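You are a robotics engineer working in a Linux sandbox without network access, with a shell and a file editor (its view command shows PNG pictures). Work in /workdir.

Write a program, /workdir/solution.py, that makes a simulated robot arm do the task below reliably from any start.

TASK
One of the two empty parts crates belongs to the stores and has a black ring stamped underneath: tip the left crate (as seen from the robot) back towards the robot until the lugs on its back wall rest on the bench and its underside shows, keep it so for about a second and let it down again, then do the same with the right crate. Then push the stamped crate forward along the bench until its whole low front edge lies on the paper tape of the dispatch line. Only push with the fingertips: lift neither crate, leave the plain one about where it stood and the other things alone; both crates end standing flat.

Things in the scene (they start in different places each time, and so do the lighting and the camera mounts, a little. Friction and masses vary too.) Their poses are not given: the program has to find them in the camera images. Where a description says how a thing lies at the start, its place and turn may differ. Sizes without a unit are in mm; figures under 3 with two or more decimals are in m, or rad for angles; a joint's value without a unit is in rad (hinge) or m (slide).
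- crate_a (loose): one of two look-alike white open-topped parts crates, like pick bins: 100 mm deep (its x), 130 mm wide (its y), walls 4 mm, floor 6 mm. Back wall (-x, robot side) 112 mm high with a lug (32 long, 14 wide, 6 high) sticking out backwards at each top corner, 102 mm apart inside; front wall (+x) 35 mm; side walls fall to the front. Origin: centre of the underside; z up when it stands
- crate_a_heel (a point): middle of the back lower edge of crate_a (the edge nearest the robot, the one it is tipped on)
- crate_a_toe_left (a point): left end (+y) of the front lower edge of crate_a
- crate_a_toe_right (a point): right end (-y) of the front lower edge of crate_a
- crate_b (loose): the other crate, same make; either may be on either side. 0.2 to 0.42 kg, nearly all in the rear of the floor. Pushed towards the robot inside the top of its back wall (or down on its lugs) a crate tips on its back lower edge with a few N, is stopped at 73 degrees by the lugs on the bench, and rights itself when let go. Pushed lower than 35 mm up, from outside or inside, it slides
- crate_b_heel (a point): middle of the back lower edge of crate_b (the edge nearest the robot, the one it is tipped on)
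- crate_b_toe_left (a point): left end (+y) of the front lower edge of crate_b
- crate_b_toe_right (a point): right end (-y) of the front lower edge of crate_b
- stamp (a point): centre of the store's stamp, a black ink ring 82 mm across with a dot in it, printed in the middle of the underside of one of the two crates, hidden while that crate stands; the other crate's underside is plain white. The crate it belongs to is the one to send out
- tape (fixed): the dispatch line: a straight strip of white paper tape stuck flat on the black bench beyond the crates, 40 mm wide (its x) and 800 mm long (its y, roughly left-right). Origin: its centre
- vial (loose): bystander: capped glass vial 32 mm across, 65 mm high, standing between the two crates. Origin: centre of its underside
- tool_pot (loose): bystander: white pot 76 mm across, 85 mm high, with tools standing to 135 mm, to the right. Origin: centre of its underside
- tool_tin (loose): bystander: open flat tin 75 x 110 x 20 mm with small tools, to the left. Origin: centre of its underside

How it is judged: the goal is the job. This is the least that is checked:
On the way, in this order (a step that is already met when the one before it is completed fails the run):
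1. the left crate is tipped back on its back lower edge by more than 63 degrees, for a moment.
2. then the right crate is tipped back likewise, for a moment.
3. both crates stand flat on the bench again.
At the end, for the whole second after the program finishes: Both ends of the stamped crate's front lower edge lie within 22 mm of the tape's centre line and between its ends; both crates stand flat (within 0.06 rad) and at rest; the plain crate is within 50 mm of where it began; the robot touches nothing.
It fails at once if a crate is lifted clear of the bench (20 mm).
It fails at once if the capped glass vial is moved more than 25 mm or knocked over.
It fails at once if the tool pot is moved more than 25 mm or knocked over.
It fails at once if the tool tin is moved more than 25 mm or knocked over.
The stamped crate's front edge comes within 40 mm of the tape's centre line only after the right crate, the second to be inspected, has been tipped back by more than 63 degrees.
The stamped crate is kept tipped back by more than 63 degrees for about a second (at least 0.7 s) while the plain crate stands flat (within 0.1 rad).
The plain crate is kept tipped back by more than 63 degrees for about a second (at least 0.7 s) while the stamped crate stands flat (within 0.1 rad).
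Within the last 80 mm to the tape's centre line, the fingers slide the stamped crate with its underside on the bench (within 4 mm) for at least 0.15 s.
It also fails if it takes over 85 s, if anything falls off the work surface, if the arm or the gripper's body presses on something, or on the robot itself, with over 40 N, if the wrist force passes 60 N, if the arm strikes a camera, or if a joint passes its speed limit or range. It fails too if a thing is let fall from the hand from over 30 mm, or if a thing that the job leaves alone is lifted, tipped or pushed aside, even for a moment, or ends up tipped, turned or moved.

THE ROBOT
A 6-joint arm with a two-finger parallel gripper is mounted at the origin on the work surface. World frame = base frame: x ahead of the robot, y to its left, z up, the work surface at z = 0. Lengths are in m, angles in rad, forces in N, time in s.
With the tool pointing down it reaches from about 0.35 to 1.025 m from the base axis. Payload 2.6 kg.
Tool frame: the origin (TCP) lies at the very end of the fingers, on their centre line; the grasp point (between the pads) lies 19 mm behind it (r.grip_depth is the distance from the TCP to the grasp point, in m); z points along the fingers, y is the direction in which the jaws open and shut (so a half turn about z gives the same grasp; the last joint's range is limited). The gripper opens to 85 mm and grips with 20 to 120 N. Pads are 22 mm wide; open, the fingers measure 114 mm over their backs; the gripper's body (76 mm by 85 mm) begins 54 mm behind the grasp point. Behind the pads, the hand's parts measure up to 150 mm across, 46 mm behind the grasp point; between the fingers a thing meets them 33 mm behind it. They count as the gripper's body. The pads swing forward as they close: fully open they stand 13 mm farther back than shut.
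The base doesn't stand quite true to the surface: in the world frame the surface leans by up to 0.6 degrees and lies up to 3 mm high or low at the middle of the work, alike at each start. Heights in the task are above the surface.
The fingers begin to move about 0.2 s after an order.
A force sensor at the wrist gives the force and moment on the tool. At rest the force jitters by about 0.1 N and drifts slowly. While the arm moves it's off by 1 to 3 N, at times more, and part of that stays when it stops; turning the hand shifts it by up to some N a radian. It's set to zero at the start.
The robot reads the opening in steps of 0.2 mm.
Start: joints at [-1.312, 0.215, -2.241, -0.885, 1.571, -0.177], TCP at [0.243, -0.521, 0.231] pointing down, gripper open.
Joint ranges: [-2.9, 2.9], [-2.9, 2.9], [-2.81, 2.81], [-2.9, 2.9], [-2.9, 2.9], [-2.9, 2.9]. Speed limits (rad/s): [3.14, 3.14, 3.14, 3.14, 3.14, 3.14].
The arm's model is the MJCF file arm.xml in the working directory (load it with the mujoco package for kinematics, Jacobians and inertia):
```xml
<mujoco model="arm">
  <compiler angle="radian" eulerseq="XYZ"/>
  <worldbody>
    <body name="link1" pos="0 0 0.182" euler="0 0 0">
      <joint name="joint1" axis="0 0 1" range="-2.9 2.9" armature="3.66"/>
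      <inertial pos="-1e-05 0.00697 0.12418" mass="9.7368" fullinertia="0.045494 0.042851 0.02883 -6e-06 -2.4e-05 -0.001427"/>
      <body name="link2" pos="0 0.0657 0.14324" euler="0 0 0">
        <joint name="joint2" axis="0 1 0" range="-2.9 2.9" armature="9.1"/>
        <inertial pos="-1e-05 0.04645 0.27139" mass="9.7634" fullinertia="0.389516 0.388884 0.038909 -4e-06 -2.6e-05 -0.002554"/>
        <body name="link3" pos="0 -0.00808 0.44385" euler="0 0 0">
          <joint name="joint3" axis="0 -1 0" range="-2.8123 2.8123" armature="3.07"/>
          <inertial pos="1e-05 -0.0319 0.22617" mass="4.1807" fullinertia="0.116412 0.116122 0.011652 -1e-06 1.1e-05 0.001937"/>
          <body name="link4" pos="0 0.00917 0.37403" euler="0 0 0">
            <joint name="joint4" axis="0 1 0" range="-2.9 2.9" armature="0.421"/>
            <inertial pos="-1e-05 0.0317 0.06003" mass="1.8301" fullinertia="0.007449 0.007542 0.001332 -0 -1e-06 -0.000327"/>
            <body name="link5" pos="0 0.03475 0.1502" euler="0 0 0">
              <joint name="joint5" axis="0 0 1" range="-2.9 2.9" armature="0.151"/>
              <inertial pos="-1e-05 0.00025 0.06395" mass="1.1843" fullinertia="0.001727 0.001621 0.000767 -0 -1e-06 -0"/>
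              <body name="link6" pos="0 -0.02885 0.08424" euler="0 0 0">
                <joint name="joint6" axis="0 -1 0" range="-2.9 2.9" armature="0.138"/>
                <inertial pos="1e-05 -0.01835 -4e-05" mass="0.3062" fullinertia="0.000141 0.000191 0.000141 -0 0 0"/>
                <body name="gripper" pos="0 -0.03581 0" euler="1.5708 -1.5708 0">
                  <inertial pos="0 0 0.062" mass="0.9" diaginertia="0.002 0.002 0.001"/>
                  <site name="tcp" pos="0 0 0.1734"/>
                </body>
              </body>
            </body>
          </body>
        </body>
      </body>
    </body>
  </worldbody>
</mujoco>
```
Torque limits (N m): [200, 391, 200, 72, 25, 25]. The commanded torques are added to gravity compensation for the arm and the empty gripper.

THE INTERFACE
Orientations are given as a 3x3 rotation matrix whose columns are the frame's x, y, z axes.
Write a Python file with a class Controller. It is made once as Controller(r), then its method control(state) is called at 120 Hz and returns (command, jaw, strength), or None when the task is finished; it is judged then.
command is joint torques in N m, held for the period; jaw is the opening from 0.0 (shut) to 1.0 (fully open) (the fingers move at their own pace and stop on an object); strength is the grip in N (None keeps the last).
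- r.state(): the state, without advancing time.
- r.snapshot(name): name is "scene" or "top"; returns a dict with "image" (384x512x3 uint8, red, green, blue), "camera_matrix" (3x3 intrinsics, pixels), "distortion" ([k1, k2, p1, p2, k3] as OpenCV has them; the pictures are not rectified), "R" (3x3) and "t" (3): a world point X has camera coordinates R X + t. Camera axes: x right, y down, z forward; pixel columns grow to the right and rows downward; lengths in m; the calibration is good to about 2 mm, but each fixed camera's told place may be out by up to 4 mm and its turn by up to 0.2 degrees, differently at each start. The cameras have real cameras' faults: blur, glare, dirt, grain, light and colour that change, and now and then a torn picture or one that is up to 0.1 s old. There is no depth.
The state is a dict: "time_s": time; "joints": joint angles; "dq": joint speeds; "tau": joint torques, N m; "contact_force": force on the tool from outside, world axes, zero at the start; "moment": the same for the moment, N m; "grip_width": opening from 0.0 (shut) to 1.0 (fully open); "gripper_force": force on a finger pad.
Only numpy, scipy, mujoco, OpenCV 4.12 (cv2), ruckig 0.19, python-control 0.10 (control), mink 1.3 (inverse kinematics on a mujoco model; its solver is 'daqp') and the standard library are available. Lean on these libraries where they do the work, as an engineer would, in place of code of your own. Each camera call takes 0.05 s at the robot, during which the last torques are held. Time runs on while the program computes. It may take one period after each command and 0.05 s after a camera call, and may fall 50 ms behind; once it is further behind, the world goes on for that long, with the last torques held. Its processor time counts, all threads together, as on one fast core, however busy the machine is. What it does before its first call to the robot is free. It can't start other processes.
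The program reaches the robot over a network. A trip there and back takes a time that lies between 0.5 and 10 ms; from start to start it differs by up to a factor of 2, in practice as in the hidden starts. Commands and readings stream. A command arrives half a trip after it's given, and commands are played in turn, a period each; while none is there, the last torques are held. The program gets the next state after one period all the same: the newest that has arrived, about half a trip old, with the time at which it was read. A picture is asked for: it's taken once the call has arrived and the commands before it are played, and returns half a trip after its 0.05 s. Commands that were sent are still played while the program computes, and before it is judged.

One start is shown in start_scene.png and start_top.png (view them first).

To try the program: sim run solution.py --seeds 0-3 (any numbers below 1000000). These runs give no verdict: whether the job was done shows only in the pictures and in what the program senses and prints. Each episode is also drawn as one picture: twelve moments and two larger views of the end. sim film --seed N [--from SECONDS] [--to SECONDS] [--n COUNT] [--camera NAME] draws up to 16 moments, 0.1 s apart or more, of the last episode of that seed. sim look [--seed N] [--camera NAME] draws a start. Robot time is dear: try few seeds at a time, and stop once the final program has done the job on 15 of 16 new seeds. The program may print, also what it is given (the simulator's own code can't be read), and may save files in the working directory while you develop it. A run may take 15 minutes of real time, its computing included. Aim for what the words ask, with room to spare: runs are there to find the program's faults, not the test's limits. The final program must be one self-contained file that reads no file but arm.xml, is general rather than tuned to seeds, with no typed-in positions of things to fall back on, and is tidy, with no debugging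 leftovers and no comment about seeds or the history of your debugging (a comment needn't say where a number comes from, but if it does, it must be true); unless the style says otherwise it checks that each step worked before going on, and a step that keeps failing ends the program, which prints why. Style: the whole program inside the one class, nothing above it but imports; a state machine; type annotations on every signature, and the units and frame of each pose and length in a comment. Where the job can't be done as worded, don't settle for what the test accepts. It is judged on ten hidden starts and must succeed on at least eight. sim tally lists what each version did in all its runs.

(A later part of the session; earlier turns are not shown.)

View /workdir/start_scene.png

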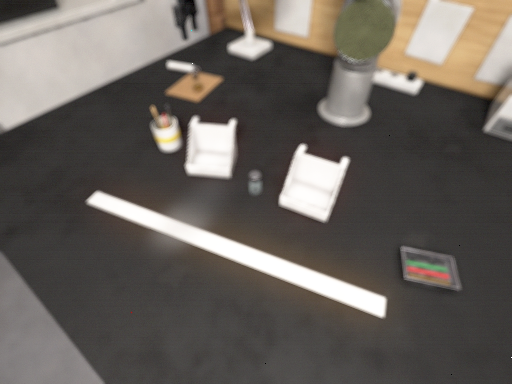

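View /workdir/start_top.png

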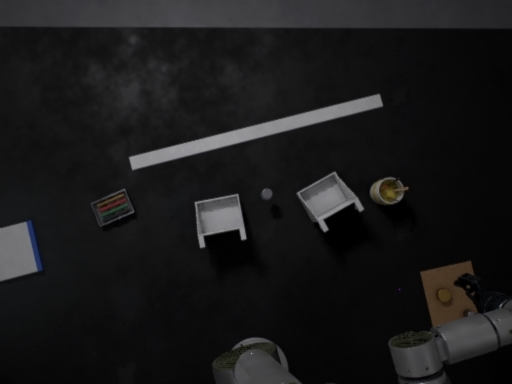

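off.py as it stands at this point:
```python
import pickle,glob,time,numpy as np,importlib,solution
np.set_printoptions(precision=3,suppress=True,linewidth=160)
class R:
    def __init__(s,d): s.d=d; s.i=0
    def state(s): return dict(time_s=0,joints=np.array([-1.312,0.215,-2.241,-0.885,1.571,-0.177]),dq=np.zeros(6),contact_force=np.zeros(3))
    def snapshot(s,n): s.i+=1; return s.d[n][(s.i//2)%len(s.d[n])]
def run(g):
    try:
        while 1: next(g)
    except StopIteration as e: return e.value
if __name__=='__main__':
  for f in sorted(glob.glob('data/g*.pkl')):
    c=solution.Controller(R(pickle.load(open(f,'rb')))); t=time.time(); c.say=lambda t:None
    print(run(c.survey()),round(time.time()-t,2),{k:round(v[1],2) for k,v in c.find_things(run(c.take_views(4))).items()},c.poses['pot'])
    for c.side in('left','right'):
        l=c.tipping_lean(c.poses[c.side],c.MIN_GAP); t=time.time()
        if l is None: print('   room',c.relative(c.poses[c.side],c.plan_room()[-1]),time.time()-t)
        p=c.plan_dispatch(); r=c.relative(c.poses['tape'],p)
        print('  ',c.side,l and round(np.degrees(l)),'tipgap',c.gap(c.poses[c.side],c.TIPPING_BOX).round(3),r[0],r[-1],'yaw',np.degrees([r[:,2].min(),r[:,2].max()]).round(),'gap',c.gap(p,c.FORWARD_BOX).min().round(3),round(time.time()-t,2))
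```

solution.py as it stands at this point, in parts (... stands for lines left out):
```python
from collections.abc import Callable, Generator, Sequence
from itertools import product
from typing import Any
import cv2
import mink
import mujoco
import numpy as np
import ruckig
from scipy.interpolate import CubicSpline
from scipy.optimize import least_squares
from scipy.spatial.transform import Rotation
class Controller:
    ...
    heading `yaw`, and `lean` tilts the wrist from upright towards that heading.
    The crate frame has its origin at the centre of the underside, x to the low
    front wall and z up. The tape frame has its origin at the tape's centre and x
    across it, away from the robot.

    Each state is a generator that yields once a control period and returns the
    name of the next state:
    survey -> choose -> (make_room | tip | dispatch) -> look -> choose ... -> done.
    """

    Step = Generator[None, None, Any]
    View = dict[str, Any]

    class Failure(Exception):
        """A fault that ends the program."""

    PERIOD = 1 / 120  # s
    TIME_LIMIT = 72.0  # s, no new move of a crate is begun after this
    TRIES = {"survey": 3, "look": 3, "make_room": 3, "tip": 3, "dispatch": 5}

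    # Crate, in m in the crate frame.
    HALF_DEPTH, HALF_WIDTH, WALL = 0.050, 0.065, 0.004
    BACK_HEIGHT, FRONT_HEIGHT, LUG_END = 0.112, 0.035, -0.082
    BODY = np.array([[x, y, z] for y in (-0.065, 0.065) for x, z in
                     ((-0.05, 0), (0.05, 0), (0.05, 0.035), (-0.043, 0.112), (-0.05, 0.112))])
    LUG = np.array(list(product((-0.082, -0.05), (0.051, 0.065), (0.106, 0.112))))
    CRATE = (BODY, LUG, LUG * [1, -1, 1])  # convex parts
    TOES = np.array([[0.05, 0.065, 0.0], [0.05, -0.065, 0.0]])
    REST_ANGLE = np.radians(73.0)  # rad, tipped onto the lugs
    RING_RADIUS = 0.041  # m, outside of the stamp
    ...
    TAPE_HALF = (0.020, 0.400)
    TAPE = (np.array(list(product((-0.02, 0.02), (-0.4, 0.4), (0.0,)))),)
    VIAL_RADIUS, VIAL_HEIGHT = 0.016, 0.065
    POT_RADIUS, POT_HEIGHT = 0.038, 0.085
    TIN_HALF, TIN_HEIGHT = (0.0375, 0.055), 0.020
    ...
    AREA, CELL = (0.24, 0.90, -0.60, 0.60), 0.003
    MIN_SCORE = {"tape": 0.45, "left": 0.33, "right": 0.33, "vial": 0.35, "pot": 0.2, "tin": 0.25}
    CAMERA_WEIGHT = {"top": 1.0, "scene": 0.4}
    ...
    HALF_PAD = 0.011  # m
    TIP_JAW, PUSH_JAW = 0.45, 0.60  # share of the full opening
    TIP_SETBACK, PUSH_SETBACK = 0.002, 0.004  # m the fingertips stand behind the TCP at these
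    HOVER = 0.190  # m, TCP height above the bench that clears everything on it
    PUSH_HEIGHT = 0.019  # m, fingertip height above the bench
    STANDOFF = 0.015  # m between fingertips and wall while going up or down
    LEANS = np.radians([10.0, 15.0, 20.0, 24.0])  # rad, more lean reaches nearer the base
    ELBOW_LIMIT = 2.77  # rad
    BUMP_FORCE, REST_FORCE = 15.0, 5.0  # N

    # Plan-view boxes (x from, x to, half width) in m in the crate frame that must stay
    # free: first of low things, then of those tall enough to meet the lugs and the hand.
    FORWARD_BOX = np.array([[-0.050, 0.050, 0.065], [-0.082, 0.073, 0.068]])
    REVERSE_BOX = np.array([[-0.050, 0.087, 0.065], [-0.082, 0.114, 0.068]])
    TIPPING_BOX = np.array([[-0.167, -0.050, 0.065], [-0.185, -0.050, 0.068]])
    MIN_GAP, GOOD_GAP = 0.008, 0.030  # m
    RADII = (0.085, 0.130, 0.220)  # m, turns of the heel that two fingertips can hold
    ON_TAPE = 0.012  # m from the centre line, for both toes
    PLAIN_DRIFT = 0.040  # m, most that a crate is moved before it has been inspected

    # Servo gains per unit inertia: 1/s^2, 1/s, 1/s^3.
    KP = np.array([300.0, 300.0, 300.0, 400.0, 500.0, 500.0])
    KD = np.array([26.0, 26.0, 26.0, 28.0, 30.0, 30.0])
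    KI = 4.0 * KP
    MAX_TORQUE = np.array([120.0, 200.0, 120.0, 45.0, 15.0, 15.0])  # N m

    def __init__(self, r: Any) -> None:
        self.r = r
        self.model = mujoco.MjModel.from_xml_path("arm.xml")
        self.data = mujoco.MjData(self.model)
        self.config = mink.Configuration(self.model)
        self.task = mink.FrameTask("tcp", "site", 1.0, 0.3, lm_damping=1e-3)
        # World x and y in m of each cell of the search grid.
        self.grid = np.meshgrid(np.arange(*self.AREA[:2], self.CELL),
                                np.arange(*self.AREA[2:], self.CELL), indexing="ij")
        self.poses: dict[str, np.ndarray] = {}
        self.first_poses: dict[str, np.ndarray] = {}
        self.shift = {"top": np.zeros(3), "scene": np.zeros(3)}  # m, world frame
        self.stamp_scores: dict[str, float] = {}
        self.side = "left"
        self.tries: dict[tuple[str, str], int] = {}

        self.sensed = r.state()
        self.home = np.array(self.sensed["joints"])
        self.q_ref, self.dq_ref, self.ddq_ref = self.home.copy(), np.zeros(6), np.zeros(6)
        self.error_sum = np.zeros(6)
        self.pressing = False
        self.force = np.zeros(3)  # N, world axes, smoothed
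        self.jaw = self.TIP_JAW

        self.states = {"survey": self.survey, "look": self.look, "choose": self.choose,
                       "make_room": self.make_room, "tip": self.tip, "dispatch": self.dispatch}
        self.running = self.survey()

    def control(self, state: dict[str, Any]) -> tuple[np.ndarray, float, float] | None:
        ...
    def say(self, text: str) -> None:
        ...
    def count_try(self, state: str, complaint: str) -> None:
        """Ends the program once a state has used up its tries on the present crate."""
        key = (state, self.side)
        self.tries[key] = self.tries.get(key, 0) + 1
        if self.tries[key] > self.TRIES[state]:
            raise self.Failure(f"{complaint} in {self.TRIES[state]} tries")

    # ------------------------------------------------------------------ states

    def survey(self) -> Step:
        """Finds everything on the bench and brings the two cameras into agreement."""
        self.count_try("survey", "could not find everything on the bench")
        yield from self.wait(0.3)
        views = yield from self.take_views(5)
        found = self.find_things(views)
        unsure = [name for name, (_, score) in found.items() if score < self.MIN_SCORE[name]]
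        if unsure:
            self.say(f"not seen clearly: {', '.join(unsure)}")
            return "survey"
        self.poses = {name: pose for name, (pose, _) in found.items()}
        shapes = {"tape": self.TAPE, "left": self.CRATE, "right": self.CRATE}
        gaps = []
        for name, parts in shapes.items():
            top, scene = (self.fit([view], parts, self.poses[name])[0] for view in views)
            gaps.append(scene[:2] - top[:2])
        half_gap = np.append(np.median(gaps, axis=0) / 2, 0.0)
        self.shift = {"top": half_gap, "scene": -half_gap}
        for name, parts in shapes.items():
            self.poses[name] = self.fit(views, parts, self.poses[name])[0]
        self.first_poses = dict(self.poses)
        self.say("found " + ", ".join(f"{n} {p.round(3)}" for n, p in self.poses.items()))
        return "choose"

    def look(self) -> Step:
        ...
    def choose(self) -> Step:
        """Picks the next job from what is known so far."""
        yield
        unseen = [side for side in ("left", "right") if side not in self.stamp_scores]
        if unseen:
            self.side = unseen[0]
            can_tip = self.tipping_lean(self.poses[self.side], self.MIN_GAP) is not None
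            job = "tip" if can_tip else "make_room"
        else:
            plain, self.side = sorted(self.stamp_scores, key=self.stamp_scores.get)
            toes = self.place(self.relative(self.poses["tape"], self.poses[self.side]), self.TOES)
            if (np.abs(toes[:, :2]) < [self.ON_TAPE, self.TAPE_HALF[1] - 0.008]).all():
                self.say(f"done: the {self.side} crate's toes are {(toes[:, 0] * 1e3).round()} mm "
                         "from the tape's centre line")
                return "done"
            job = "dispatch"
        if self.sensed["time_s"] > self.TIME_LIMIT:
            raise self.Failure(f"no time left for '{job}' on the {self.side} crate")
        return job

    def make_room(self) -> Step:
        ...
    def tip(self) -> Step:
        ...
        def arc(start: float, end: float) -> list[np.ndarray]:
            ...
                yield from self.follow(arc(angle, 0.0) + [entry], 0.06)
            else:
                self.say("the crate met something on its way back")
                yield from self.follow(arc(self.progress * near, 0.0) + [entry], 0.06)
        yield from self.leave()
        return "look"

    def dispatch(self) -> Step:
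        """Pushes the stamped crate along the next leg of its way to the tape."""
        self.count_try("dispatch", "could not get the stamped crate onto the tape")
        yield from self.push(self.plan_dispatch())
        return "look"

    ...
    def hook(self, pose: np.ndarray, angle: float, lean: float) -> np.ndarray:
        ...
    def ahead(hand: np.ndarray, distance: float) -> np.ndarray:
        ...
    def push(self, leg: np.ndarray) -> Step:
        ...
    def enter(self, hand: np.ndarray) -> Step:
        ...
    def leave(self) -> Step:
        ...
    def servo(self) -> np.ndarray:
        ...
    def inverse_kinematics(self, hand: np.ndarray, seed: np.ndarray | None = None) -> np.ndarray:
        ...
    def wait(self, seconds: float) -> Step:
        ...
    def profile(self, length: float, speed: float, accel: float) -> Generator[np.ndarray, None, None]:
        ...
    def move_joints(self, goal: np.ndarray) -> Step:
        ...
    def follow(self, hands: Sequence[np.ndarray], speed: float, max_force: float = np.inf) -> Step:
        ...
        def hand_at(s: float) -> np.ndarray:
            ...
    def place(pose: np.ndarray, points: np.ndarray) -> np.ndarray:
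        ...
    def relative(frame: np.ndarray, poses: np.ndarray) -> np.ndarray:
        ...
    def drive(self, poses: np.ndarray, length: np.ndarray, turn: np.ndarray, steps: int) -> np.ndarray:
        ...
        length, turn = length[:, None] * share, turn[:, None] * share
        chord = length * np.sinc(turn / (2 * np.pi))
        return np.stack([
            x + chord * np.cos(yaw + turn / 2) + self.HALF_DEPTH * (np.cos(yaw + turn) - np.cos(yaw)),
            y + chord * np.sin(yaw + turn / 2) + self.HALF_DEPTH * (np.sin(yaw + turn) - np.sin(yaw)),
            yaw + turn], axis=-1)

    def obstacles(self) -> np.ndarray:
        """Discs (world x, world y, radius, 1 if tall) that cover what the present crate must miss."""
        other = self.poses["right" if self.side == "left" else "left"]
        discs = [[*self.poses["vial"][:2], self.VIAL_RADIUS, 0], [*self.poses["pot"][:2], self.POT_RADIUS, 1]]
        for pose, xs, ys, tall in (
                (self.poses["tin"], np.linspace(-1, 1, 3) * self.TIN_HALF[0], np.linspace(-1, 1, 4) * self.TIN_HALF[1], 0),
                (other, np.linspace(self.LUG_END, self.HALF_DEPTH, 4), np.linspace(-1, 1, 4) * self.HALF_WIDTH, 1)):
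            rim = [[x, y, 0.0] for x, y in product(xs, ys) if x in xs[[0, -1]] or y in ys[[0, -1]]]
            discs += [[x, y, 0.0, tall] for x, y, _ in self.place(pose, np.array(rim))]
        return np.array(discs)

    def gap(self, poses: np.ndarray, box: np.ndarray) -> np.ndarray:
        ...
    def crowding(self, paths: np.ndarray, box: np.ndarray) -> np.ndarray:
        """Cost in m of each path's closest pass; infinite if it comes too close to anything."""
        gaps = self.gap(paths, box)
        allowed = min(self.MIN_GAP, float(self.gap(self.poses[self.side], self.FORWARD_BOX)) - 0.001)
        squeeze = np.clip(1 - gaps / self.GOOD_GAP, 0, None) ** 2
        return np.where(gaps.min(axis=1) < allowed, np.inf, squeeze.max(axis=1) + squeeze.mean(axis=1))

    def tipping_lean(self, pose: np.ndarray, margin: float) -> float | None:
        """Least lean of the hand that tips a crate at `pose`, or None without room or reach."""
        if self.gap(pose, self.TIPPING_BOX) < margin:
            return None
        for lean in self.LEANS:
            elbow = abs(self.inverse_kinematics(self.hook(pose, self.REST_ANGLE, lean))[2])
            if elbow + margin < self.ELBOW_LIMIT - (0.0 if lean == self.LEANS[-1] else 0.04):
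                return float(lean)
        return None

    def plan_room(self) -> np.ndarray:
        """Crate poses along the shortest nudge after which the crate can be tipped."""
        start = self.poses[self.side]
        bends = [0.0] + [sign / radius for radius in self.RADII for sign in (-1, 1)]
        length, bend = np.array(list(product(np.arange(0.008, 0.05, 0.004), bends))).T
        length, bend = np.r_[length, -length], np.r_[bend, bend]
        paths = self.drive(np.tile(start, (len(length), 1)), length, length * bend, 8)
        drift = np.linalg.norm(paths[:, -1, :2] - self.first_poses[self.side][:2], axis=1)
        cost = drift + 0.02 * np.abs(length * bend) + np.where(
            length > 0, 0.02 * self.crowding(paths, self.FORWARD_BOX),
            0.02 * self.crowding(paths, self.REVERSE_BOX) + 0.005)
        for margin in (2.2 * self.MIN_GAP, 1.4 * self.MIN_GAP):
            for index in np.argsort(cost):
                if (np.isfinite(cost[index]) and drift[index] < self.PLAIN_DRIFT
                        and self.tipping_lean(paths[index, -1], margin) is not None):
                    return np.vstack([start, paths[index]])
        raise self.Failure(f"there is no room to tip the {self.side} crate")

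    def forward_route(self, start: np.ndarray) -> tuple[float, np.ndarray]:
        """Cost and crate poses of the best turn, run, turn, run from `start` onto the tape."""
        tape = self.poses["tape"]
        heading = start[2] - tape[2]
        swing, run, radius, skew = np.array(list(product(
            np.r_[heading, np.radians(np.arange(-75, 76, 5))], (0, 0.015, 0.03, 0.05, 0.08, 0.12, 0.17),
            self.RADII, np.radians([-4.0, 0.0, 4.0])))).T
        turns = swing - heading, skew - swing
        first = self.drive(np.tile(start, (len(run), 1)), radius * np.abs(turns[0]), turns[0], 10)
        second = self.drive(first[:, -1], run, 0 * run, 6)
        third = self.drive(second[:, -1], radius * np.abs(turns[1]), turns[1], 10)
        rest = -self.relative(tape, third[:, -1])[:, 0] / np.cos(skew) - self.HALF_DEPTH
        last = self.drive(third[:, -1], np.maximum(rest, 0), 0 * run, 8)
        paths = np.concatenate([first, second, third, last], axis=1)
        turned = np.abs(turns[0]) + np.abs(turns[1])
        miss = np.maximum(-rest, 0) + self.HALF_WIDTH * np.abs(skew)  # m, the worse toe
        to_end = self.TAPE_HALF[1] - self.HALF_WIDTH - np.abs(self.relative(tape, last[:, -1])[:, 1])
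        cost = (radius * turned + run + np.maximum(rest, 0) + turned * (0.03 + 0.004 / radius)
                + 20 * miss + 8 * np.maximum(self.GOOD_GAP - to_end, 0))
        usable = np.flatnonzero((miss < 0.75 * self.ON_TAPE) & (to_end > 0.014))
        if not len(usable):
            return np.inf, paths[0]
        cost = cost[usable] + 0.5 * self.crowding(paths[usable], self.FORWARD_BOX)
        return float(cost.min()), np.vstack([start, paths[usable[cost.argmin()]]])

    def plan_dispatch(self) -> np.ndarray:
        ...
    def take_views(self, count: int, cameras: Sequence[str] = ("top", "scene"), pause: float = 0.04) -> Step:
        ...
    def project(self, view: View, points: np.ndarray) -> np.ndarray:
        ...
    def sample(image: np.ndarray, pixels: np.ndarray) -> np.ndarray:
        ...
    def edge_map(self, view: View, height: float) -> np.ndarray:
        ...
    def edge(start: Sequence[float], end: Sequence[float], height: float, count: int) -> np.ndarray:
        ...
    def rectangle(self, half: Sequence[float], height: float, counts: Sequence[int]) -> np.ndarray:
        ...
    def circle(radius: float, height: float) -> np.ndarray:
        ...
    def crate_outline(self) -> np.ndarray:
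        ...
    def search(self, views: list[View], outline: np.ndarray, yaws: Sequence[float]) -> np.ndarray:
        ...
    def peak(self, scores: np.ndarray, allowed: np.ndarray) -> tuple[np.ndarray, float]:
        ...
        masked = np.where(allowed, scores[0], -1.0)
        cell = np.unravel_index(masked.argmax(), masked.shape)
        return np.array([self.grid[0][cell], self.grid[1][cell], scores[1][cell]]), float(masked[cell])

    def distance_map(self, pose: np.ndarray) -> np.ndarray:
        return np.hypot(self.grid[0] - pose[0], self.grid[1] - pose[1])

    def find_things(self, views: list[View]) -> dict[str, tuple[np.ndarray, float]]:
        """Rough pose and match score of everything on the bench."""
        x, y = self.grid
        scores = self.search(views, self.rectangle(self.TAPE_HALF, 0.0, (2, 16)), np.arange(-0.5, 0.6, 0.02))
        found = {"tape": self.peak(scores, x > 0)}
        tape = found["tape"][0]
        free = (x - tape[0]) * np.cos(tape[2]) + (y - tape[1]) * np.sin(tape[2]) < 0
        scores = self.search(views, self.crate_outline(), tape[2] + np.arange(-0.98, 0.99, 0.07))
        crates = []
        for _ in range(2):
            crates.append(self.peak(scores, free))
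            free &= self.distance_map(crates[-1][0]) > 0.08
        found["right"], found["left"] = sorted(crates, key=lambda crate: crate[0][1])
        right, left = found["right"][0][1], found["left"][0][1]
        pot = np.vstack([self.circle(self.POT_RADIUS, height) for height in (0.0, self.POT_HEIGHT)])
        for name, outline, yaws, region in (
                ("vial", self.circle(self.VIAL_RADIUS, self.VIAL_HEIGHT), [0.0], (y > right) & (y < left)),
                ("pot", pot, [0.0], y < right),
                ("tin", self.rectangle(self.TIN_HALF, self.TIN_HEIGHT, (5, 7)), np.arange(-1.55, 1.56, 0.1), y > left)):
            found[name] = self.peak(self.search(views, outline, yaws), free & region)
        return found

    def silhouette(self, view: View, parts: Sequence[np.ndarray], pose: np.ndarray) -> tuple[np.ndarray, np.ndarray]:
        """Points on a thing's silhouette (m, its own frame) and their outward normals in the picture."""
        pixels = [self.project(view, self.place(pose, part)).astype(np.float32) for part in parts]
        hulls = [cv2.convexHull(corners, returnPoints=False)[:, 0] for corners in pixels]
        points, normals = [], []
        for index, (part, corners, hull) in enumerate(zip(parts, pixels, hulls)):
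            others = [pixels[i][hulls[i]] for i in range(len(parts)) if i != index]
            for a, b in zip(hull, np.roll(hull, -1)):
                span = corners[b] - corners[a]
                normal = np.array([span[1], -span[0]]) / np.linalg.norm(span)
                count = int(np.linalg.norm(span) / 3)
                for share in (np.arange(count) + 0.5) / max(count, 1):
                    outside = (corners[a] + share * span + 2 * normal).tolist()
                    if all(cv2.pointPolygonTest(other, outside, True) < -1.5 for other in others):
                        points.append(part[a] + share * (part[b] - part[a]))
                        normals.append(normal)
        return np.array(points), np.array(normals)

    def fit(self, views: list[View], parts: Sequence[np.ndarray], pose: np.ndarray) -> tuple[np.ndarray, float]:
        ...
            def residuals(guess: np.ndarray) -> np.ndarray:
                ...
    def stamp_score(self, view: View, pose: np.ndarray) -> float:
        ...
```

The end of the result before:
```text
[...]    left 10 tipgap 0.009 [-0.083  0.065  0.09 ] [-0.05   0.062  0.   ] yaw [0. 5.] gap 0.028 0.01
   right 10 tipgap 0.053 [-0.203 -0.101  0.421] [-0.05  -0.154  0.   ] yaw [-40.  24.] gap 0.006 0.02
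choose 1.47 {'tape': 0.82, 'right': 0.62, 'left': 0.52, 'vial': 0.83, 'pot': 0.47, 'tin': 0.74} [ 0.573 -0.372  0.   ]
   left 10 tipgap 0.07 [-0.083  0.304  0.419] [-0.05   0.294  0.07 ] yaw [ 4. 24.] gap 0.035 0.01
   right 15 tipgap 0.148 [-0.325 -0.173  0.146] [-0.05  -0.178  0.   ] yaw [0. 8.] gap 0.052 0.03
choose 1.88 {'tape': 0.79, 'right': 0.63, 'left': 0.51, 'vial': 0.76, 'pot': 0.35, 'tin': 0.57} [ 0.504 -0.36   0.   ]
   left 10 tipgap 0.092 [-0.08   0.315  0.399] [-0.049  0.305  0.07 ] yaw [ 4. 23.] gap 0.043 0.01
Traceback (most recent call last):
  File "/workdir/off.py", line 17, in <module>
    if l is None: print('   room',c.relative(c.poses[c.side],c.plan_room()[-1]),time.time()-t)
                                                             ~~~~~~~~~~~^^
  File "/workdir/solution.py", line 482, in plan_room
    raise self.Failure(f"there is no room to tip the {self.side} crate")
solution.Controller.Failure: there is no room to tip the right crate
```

```bash
cd /workdir; cat > ed.py <<'E'
import re
s=open('solution.py').read()
def rep(a,b):
    global s
    assert s.count(a)==1,(s.count(a),a); s=s.replace(a,b)
def between(a,b,new):
    global s
    i=s.index(a); j=s.index(b,i); s=s[:i]+new+s[j:]
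def save(): open('solution.py','w').write(s)
E
cat > e1.py <<'E'
from ed import *
between('    # Plan-view boxes','    MIN_GAP','''    # Room taken by crate and hand: boxes (x from, x to, half width, lowest z) in m in the crate frame.
    FORWARD_ROOM = ((-0.050, 0.050, 0.065, 0.0), (-0.082, 0.055, 0.068, 0.08), (0.0, 0.073, 0.043, 0.08))
    REVERSE_ROOM = FORWARD_ROOM + ((0.050, 0.087, 0.042, 0.0), (0.040, 0.096, 0.068, 0.07),
                                   (0.040, 0.114, 0.043, 0.08))
    TIPPING_ROOM = ((-0.167, -0.060, 0.065, 0.0), (-0.185, -0.080, 0.068, 0.08))
''')
rep('''    PLAIN_DRIFT = 0.040  # m, most that a crate is moved before it has been inspected
''','''    KEEP_OFF = 0.050  # m from the centre line, for the toes of a crate nudged before inspection
    PLAIN_DRIFT = 0.032  # m, a plain crate further than this from its first place is put back
''')
rep('"make_room": 3, "tip": 3,','"make_room": 3, "tip": 3, "put_back": 2,')
rep('(make_room | tip | dispatch)','(make_room | tip | put_back | dispatch)')
rep('''"make_room": self.make_room, "tip": self.tip, "dispatch": self.dispatch}''','''"make_room": self.make_room, "tip": self.tip, "put_back": self.put_back,
                       "dispatch": self.dispatch}''')
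between('        found = self.find_things(views)','        self.first_poses = dict','''        self.shift = {name: np.zeros(3) for name in self.shift}
        found = self.find_tape_and_crates(views)
        if not self.accept(found):
            return "survey"
        shapes = {"tape": self.TAPE, "left": self.CRATE, "right": self.CRATE}
        gaps = []
        for name, parts in shapes.items():
            top, scene = (self.fit([view], parts, self.poses[name])[0] for view in views)
            gaps.append(scene[:2] - top[:2])
        half_gap = np.append(np.median(gaps, axis=0) / 2, 0.0)
        self.shift = {"top": half_gap, "scene": -half_gap}
        for name, parts in shapes.items():
            self.poses[name] = self.fit(views, parts, self.poses[name])[0]
        if not self.accept(self.find_bystanders([{**view, "edges": {}} for view in views])):
            return "survey"
''')
rep('''    # ------------------------------------------------------------------ states
''','''    def accept(self, found: dict[str, tuple[np.ndarray, float]]) -> bool:
        """Keeps the poses found and tells whether all of them were seen clearly."""
        self.poses.update({name: pose for name, (pose, _) in found.items()})
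        unsure = [name for name, (_, score) in found.items() if score < self.MIN_SCORE[name]]
        if unsure:
            self.say(f"not seen clearly: {', '.join(unsure)}")
        return not unsure

    # ------------------------------------------------------------------ states
''')
between('            plain, self.side = sorted','        if self.sensed["time_s"] > self.TIME','''            plain, stamped = sorted(self.stamp_scores, key=self.stamp_scores.get)
            toes = self.place(self.relative(self.poses["tape"], self.poses[stamped]), self.TOES)
            if np.linalg.norm((self.poses[plain] - self.first_poses[plain])[:2]) > self.PLAIN_DRIFT:
                job, self.side = "put_back", plain
            elif (np.abs(toes[:, :2]) > [self.ON_TAPE, self.TAPE_HALF[1] - 0.008]).any():
                job, self.side = "dispatch", stamped
            else:
                self.say(f"done: the {stamped} crate's toes are {(toes[:, 0] * 1e3).round()} mm "
                         "from the tape's centre line")
                return "done"
''')
rep('''    def dispatch(self)''','''    def put_back(self) -> Step:
        """Nudges the plain crate back towards where it first stood."""
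        self.count_try("put_back", "could not put the plain crate back")
        paths, cost = self.nudges()
        if not np.isfinite(cost.min()):
            raise self.Failure("there is no free way to put the plain crate back")
        yield from self.push(paths[cost.argmin()])
        return "look"

    def dispatch(self)''')
between('    def obstacles(self)','    def tipping_lean','''    def obstacles(self) -> list[tuple[np.ndarray, float, float]]:
        """What the present crate must miss: (world points, radius round them, height), in m."""

        def rim(pose: np.ndarray, back: float, front: float, half_width: float) -> np.ndarray:
            xs, ys = np.linspace(back, front, 9), np.linspace(-half_width, half_width, 9)
            return self.place(pose, np.array([[x, y, 0.0] for x, y in product(xs, ys)
                                              if x in xs[[0, -1]] or y in ys[[0, -1]]]))

        other = self.poses["right" if self.side == "left" else "left"]
        return [(self.poses["vial"][None], self.VIAL_RADIUS, self.VIAL_HEIGHT),
                (self.poses["pot"][None], self.POT_RADIUS, self.POT_HEIGHT),
                (rim(self.poses["tin"], -self.TIN_HALF[0], *self.TIN_HALF), 0.0, self.TIN_HEIGHT),
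                (rim(other, self.LUG_END, self.HALF_DEPTH, self.HALF_WIDTH), 0.0, self.BACK_HEIGHT)]

    def gaps(self, poses: np.ndarray, room: Sequence[Sequence[float]]) -> np.ndarray:
        """Distances in m [..., obstacle] from the boxes `room` at each crate pose to each obstacle."""
        x, y, yaw = np.moveaxis(poses.astype(np.float32), -1, 0)
        c, s = np.cos(yaw), np.sin(yaw)
        gaps = []
        for points, radius, height in self.obstacles():
            least = np.full(x.shape, np.inf, np.float32)
            for point_x, point_y, _ in points.tolist():
                dx, dy = point_x - x, point_y - y
                ahead, aside = dx * c + dy * s, np.abs(dy * c - dx * s)
                for back, front, half_width, lowest in room:
                    if lowest < height:
                        along = np.maximum(np.maximum(back - ahead, ahead - front), 0)
                        least = np.minimum(least, along ** 2 + np.maximum(aside - half_width, 0) ** 2)
            gaps.append(np.sqrt(least) - radius)
        return np.stack(gaps, axis=-1)

    def crowding(self, paths: np.ndarray, room: Sequence[Sequence[float]]) -> np.ndarray:
        """About 1 for each thing that a path all but grazes; infinite if it comes too close."""
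        gaps = self.gaps(paths, room)
        at_present = self.gaps(self.poses[self.side], self.FORWARD_ROOM)
        allowed = np.where(at_present > 0.002, np.minimum(self.MIN_GAP, at_present - 0.001), at_present - 0.001)
        squeeze = np.clip(1 - gaps / self.GOOD_GAP, 0, None) ** 2
        cost = (squeeze.max(axis=1) + squeeze.mean(axis=1)).sum(axis=1)
        return np.where((gaps < allowed).any(axis=(1, 2)), np.inf, cost)

''')
rep('''        allowed = np.where(at_present > 0.002, np.minimum(self.MIN_GAP, at_present - 0.001), at_present - 0.001)
''','''        allowed = np.minimum(self.MIN_GAP, 0.8 * at_present)
''') if 0 else None
rep('np.where(at_present > 0.002, np.minimum(self.MIN_GAP, at_present - 0.001), at_present - 0.001)','np.minimum(self.MIN_GAP, at_present - 0.2 * np.abs(at_present))')
rep('self.gap(pose, self.TIPPING_BOX) < margin','self.gaps(pose, self.TIPPING_ROOM).min() < margin')
between('    def plan_room','    def forward_route','''    def nudges(self) -> tuple[np.ndarray, np.ndarray]:
        """Short arcs [path, step] of the present crate, and their costs in m.

        The cost is mostly how far from its first place the crate ends.
        """
        start = self.poses[self.side]
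        bends = [0.0] + [sign / radius for radius in self.RADII for sign in (-1, 1)]
        lengths = np.arange(0.008, 0.10, 0.004)
        length, bend = np.array(list(product(np.r_[lengths, -lengths], bends))).T
        starts = np.tile(start, (len(length), 1))
        paths = np.concatenate([starts[:, None], self.drive(starts, length, length * bend, 10)], axis=1)
        drift = np.linalg.norm(paths[:, -1, :2] - self.first_poses[self.side][:2], axis=1)
        crowding = np.where(length > 0, self.crowding(paths, self.FORWARD_ROOM),
                            self.crowding(paths, self.REVERSE_ROOM))
        return paths, drift + 0.02 * crowding

    def plan_room(self) -> np.ndarray:
        """Crate poses along the least nudge that lets the crate be tipped and keeps it off the tape."""
        paths, cost = self.nudges()
        x, _, yaw = np.moveaxis(self.relative(self.poses["tape"], paths), -1, 0)
        nearer_toe = x + self.HALF_DEPTH * np.cos(yaw) + self.HALF_WIDTH * np.abs(np.sin(yaw))
        usable = np.isfinite(cost) & (nearer_toe.max(axis=1) <= np.maximum(nearer_toe[:, 0], -self.KEEP_OFF))
        room = self.gaps(paths[:, -1], self.TIPPING_ROOM).min(axis=1)
        for margin in (2.0 * self.MIN_GAP, 1.3 * self.MIN_GAP):
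            for index in np.argsort(cost):
                if usable[index] and room[index] > margin and self.tipping_lean(paths[index, -1], margin):
                    return paths[index]
        raise self.Failure(f"there is no room to tip the {self.side} crate")

''')
import ed
ed.s=ed.s.replace('FORWARD_BOX','FORWARD_ROOM').replace('REVERSE_BOX','REVERSE_ROOM')
between('    def find_things','    def silhouette','''    def find_tape_and_crates(self, views: list[View]) -> dict[str, tuple[np.ndarray, float]]:
        """Rough poses and match scores of the tape and of the two crates on the robot's side of it."""
        x, y = self.grid
        scores = self.search(views, self.rectangle(self.TAPE_HALF, 0.0, (2, 16)), np.arange(-0.5, 0.6, 0.02))
        found = {"tape": self.peak(scores, x > 0)}
        tape = found["tape"][0]
        free = (x - tape[0]) * np.cos(tape[2]) + (y - tape[1]) * np.sin(tape[2]) < 0
        scores = self.search(views, self.crate_outline(), tape[2] + np.arange(-0.98, 0.99, 0.07))
        first = self.peak(scores, free)
        second = self.peak(scores, free & (self.distance_map(first[0]) > 0.1))
        found["right"], found["left"] = sorted((first, second), key=lambda crate: crate[0][1])
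        return found

    def find_bystanders(self, views: list[View]) -> dict[str, tuple[np.ndarray, float]]:
        """Poses and match scores of the vial between the crates and the pot and tin outside them."""
        x, y = self.grid
        left, right, tape = (self.poses[name] for name in ("left", "right", "tape"))
        free = ((self.distance_map(left) > 0.08) & (self.distance_map(right) > 0.08)
                & ((x - tape[0]) * np.cos(tape[2]) + (y - tape[1]) * np.sin(tape[2]) < 0.03))
        vial = self.circle(self.VIAL_RADIUS, self.VIAL_HEIGHT)
        pot = np.vstack([self.circle(self.POT_RADIUS, height) for height in (0.0, self.POT_HEIGHT)])
        tin = self.rectangle(self.TIN_HALF, self.TIN_HEIGHT, (5, 7))
        return {"vial": self.peak(self.search(views, vial, [0.0]), free & (y > right[1] - 0.05) & (y < left[1] + 0.05)),
                "pot": self.peak(self.search(views, pot, [0.0]), free & (y < right[1] - 0.05)),
                "tin": self.peak(self.search(views, tin, np.arange(-1.55, 1.56, 0.1)), free & (y > left[1]))}

''')
save()
E
python e1.py
python - <<'E'
s=open('off.py').read()
s=s.replace("c.find_things(run(c.take_views(4)))","{**c.find_tape_and_crates(v:=run(c.take_views(4))),**c.find_bystanders(v)}").replace("for k,v in {","for k,w in {").replace("round(v[1],2)","round(w[1],2)").replace("v:=run(c.take_views(4))","v").replace("    print(run","    v=run(c.take_views(4)); print(run")
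s=s.replace("c.gap(c.poses[c.side],c.TIPPING_BOX)","c.gaps(c.poses[c.side],c.TIPPING_ROOM).min()").replace("c.gap(p,c.FORWARD_BOX).min()","c.gaps(p,c.FORWARD_ROOM).min(0)")
open('off.py','w').write(s)
E
python off.py
```

```text
choose 1.92 {'tape': 0.78, 'right': 0.66, 'left': 0.61, 'vial': 0.76, 'pot': 0.46, 'tin': 0.62} [ 0.552 -0.393  0.   ]
   left 10 tipgap 0.067 [-0.144  0.193  0.133] [-0.05   0.188  0.   ] yaw [0. 8.] gap [0.078 0.428 0.131 0.221] 0.05
   right 10 tipgap 0.061 [-0.257 -0.185  0.42 ] [-0.05  -0.186  0.   ] yaw [ 0. 24.] gap [0.122 0.056 0.502 0.217] 0.08
choose 1.82 {'tape': 0.81, 'right': 0.64, 'left': 0.59, 'vial': 0.73, 'pot': 0.46, 'tin': 0.67} [ 0.519 -0.381  0.   ]
   left 10 tipgap 0.009 [-0.083  0.065  0.09 ] [-0.05   0.062  0.   ] yaw [0. 5.] gap [0.036 0.312 0.187 0.028] 0.05
   right 10 tipgap 0.055 [-0.203 -0.101  0.421] [-0.05  -0.153 -0.   ] yaw [-35.  24.] gap [0.017 0.104 0.345 0.014] 0.07
choose 2.19 {'tape': 0.82, 'right': 0.62, 'left': 0.52, 'vial': 0.83, 'pot': 0.47, 'tin': 0.74} [ 0.57  -0.372  0.   ]
   left 10 tipgap 0.073 [-0.083  0.304  0.419] [-0.05   0.294  0.07 ] yaw [ 4. 24.] gap [0.195 0.511 0.035 0.347] 0.02
   right 15 tipgap 0.155 [-0.325 -0.173  0.146] [-0.05  -0.178  0.   ] yaw [0. 8.] gap [0.111 0.051 0.522 0.321] 0.06
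choose 1.93 {'tape': 0.79, 'right': 0.63, 'left': 0.51, 'vial': 0.76, 'pot': 0.35, 'tin': 0.57} [ 0.504 -0.36   0.   ]
   left 10 tipgap 0.099 [-0.08   0.315  0.399] [-0.049  0.305  0.07 ] yaw [ 4. 23.] gap [0.191 0.492 0.045 0.34 ] 0.02
   room [ 0.033 -0.032 -0.471] 0.03576159477233887
   right None tipgap -0.013 [-0.168 -0.188  0.07 ] [-0.05  -0.167  0.   ] yaw [ 0. 25.] gap [0.091 0.005 0.514 0.297] 0.07
choose 1.73 {'tape': 0.8, 'right': 0.72, 'left': 0.67, 'vial': 0.82, 'pot': 0.48, 'tin': 0.7} [ 0.489 -0.369  0.   ]
   left 15 tipgap 0.049 [-0.188  0.178  0.086] [-0.05   0.175  0.   ] yaw [0. 5.] gap [0.105 0.394 0.096 0.049] 0.06
   right 24 tipgap 0.129 [-0.278 -0.023  0.361] [-0.05  -0.118  0.   ] yaw [-30.  21.] gap [0.025 0.164 0.313 0.048] 0.1
choose 2.12 {'tape': 0.81, 'right': 0.58, 'left': 0.67, 'vial': 0.8, 'pot': 0.45, 'tin': 0.56} [ 0.594 -0.387  0.   ]
   left 10 tipgap 0.069 [-0.188  0.131  0.347] [-0.05   0.127  0.   ] yaw [ 0. 20.] gap [0.055 0.361 0.157 0.083] 0.07
   right 10 tipgap 0.163 [-0.284 -0.12   0.297] [-0.05  -0.125  0.   ] yaw [ 0. 17.] gap [0.034 0.127 0.417 0.081] 0.09
choose 2.02 {'tape': 0.82, 'right': 0.7, 'left': 0.56, 'vial': 0.84, 'pot': 0.45, 'tin': 0.71} [ 0.516 -0.417  0.   ]
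   left 10 tipgap 0.114 [-0.134  0.247  0.297] [-0.05   0.242 -0.   ] yaw [-0. 17.] gap [0.093 0.484 0.057 0.133] 0.05
   right 10 tipgap 0.103 [-0.225 -0.053  0.656] [-0.05  -0.057 -0.   ] yaw [-0. 38.] gap [0.04  0.164 0.357 0.124] 0.07
choose 2.6 {'tape': 0.83, 'right': 0.67, 'left': 0.69, 'vial': 0.7, 'pot': 0.47, 'tin': 0.56} [ 0.606 -0.396  0.   ]
   left 24 tipgap 0.148 [-0.241  0.203  0.153] [-0.05   0.198  0.   ] yaw [0. 9.] gap [0.083 0.473 0.072 0.205] 0.08
   right 10 tipgap 0.106 [-0.216 -0.155  0.454] [-0.05  -0.155 -0.   ] yaw [-0. 26.] gap [0.091 0.106 0.41  0.212] 0.07
choose 2.52 {'tape': 0.79, 'right': 0.68, 'left': 0.62, 'vial': 0.8, 'pot': 0.45, 'tin': 0.66} [ 0.477 -0.399  0.   ]
   left 24 tipgap 0.089 [-0.232  0.256  0.521] [-0.05  0.26  0.  ] yaw [ 0. 30.] gap [0.109 0.433 0.066 0.123] 0.08
   right 10 tipgap 0.147 [-0.253 -0.032  0.181] [-0.05  -0.039  0.   ] yaw [ 0. 10.] gap [0.028 0.159 0.374 0.123] 0.09
choose 2.63 {'tape': 0.82, 'right': 0.59, 'left': 0.51, 'vial': 0.73, 'pot': 0.41, 'tin': 0.66} [ 0.525 -0.345  0.   ]
   left 10 tipgap 0.109 [-0.123  0.216  0.231] [-0.05  0.21 -0.  ] yaw [-0. 13.] gap [0.127 0.4   0.046 0.243] 0.05
   right 20 tipgap 0.118 [-0.346 -0.15  -0.052] [-0.05  -0.148  0.   ] yaw [-3.  0.] gap [0.065 0.04  0.414 0.214] 0.15
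choose 1.94 {'tape': 0.79, 'right': 0.63, 'left': 0.59, 'vial': 0.79, 'pot': 0.36, 'tin': 0.65} [ 0.516 -0.381  0.   ]
   left 10 tipgap 0.043 [-0.083  0.201  0.27 ] [-0.05   0.191 -0.   ] yaw [-0. 15.] gap [0.06  0.422 0.141 0.221] 0.04
   room [ 0.018 -0.014 -0.235] 0.041678428649902344
   right None tipgap 0.001 [-0.207 -0.183  0.362] [-0.05  -0.188  0.   ] yaw [-5. 21.] gap [0.144 0.016 0.495 0.217] 0.08
choose 2.02 {'tape': 0.82, 'right': 0.59, 'left': 0.58, 'vial': 0.81, 'pot': 0.41, 'tin': 0.71} [ 0.504 -0.417  0.   ]
   left 20 tipgap 0.183 [-0.239  0.349  0.525] [-0.257  0.327  0.231] yaw [13. 30.] gap [0.267 0.583 0.073 0.256] 0.37
   right 20 tipgap 0.166 [-0.259 -0.083  0.373] [-0.05  -0.119 -0.   ] yaw [-10.  21.] gap [0.023 0.168 0.397 0.256] 0.05
```

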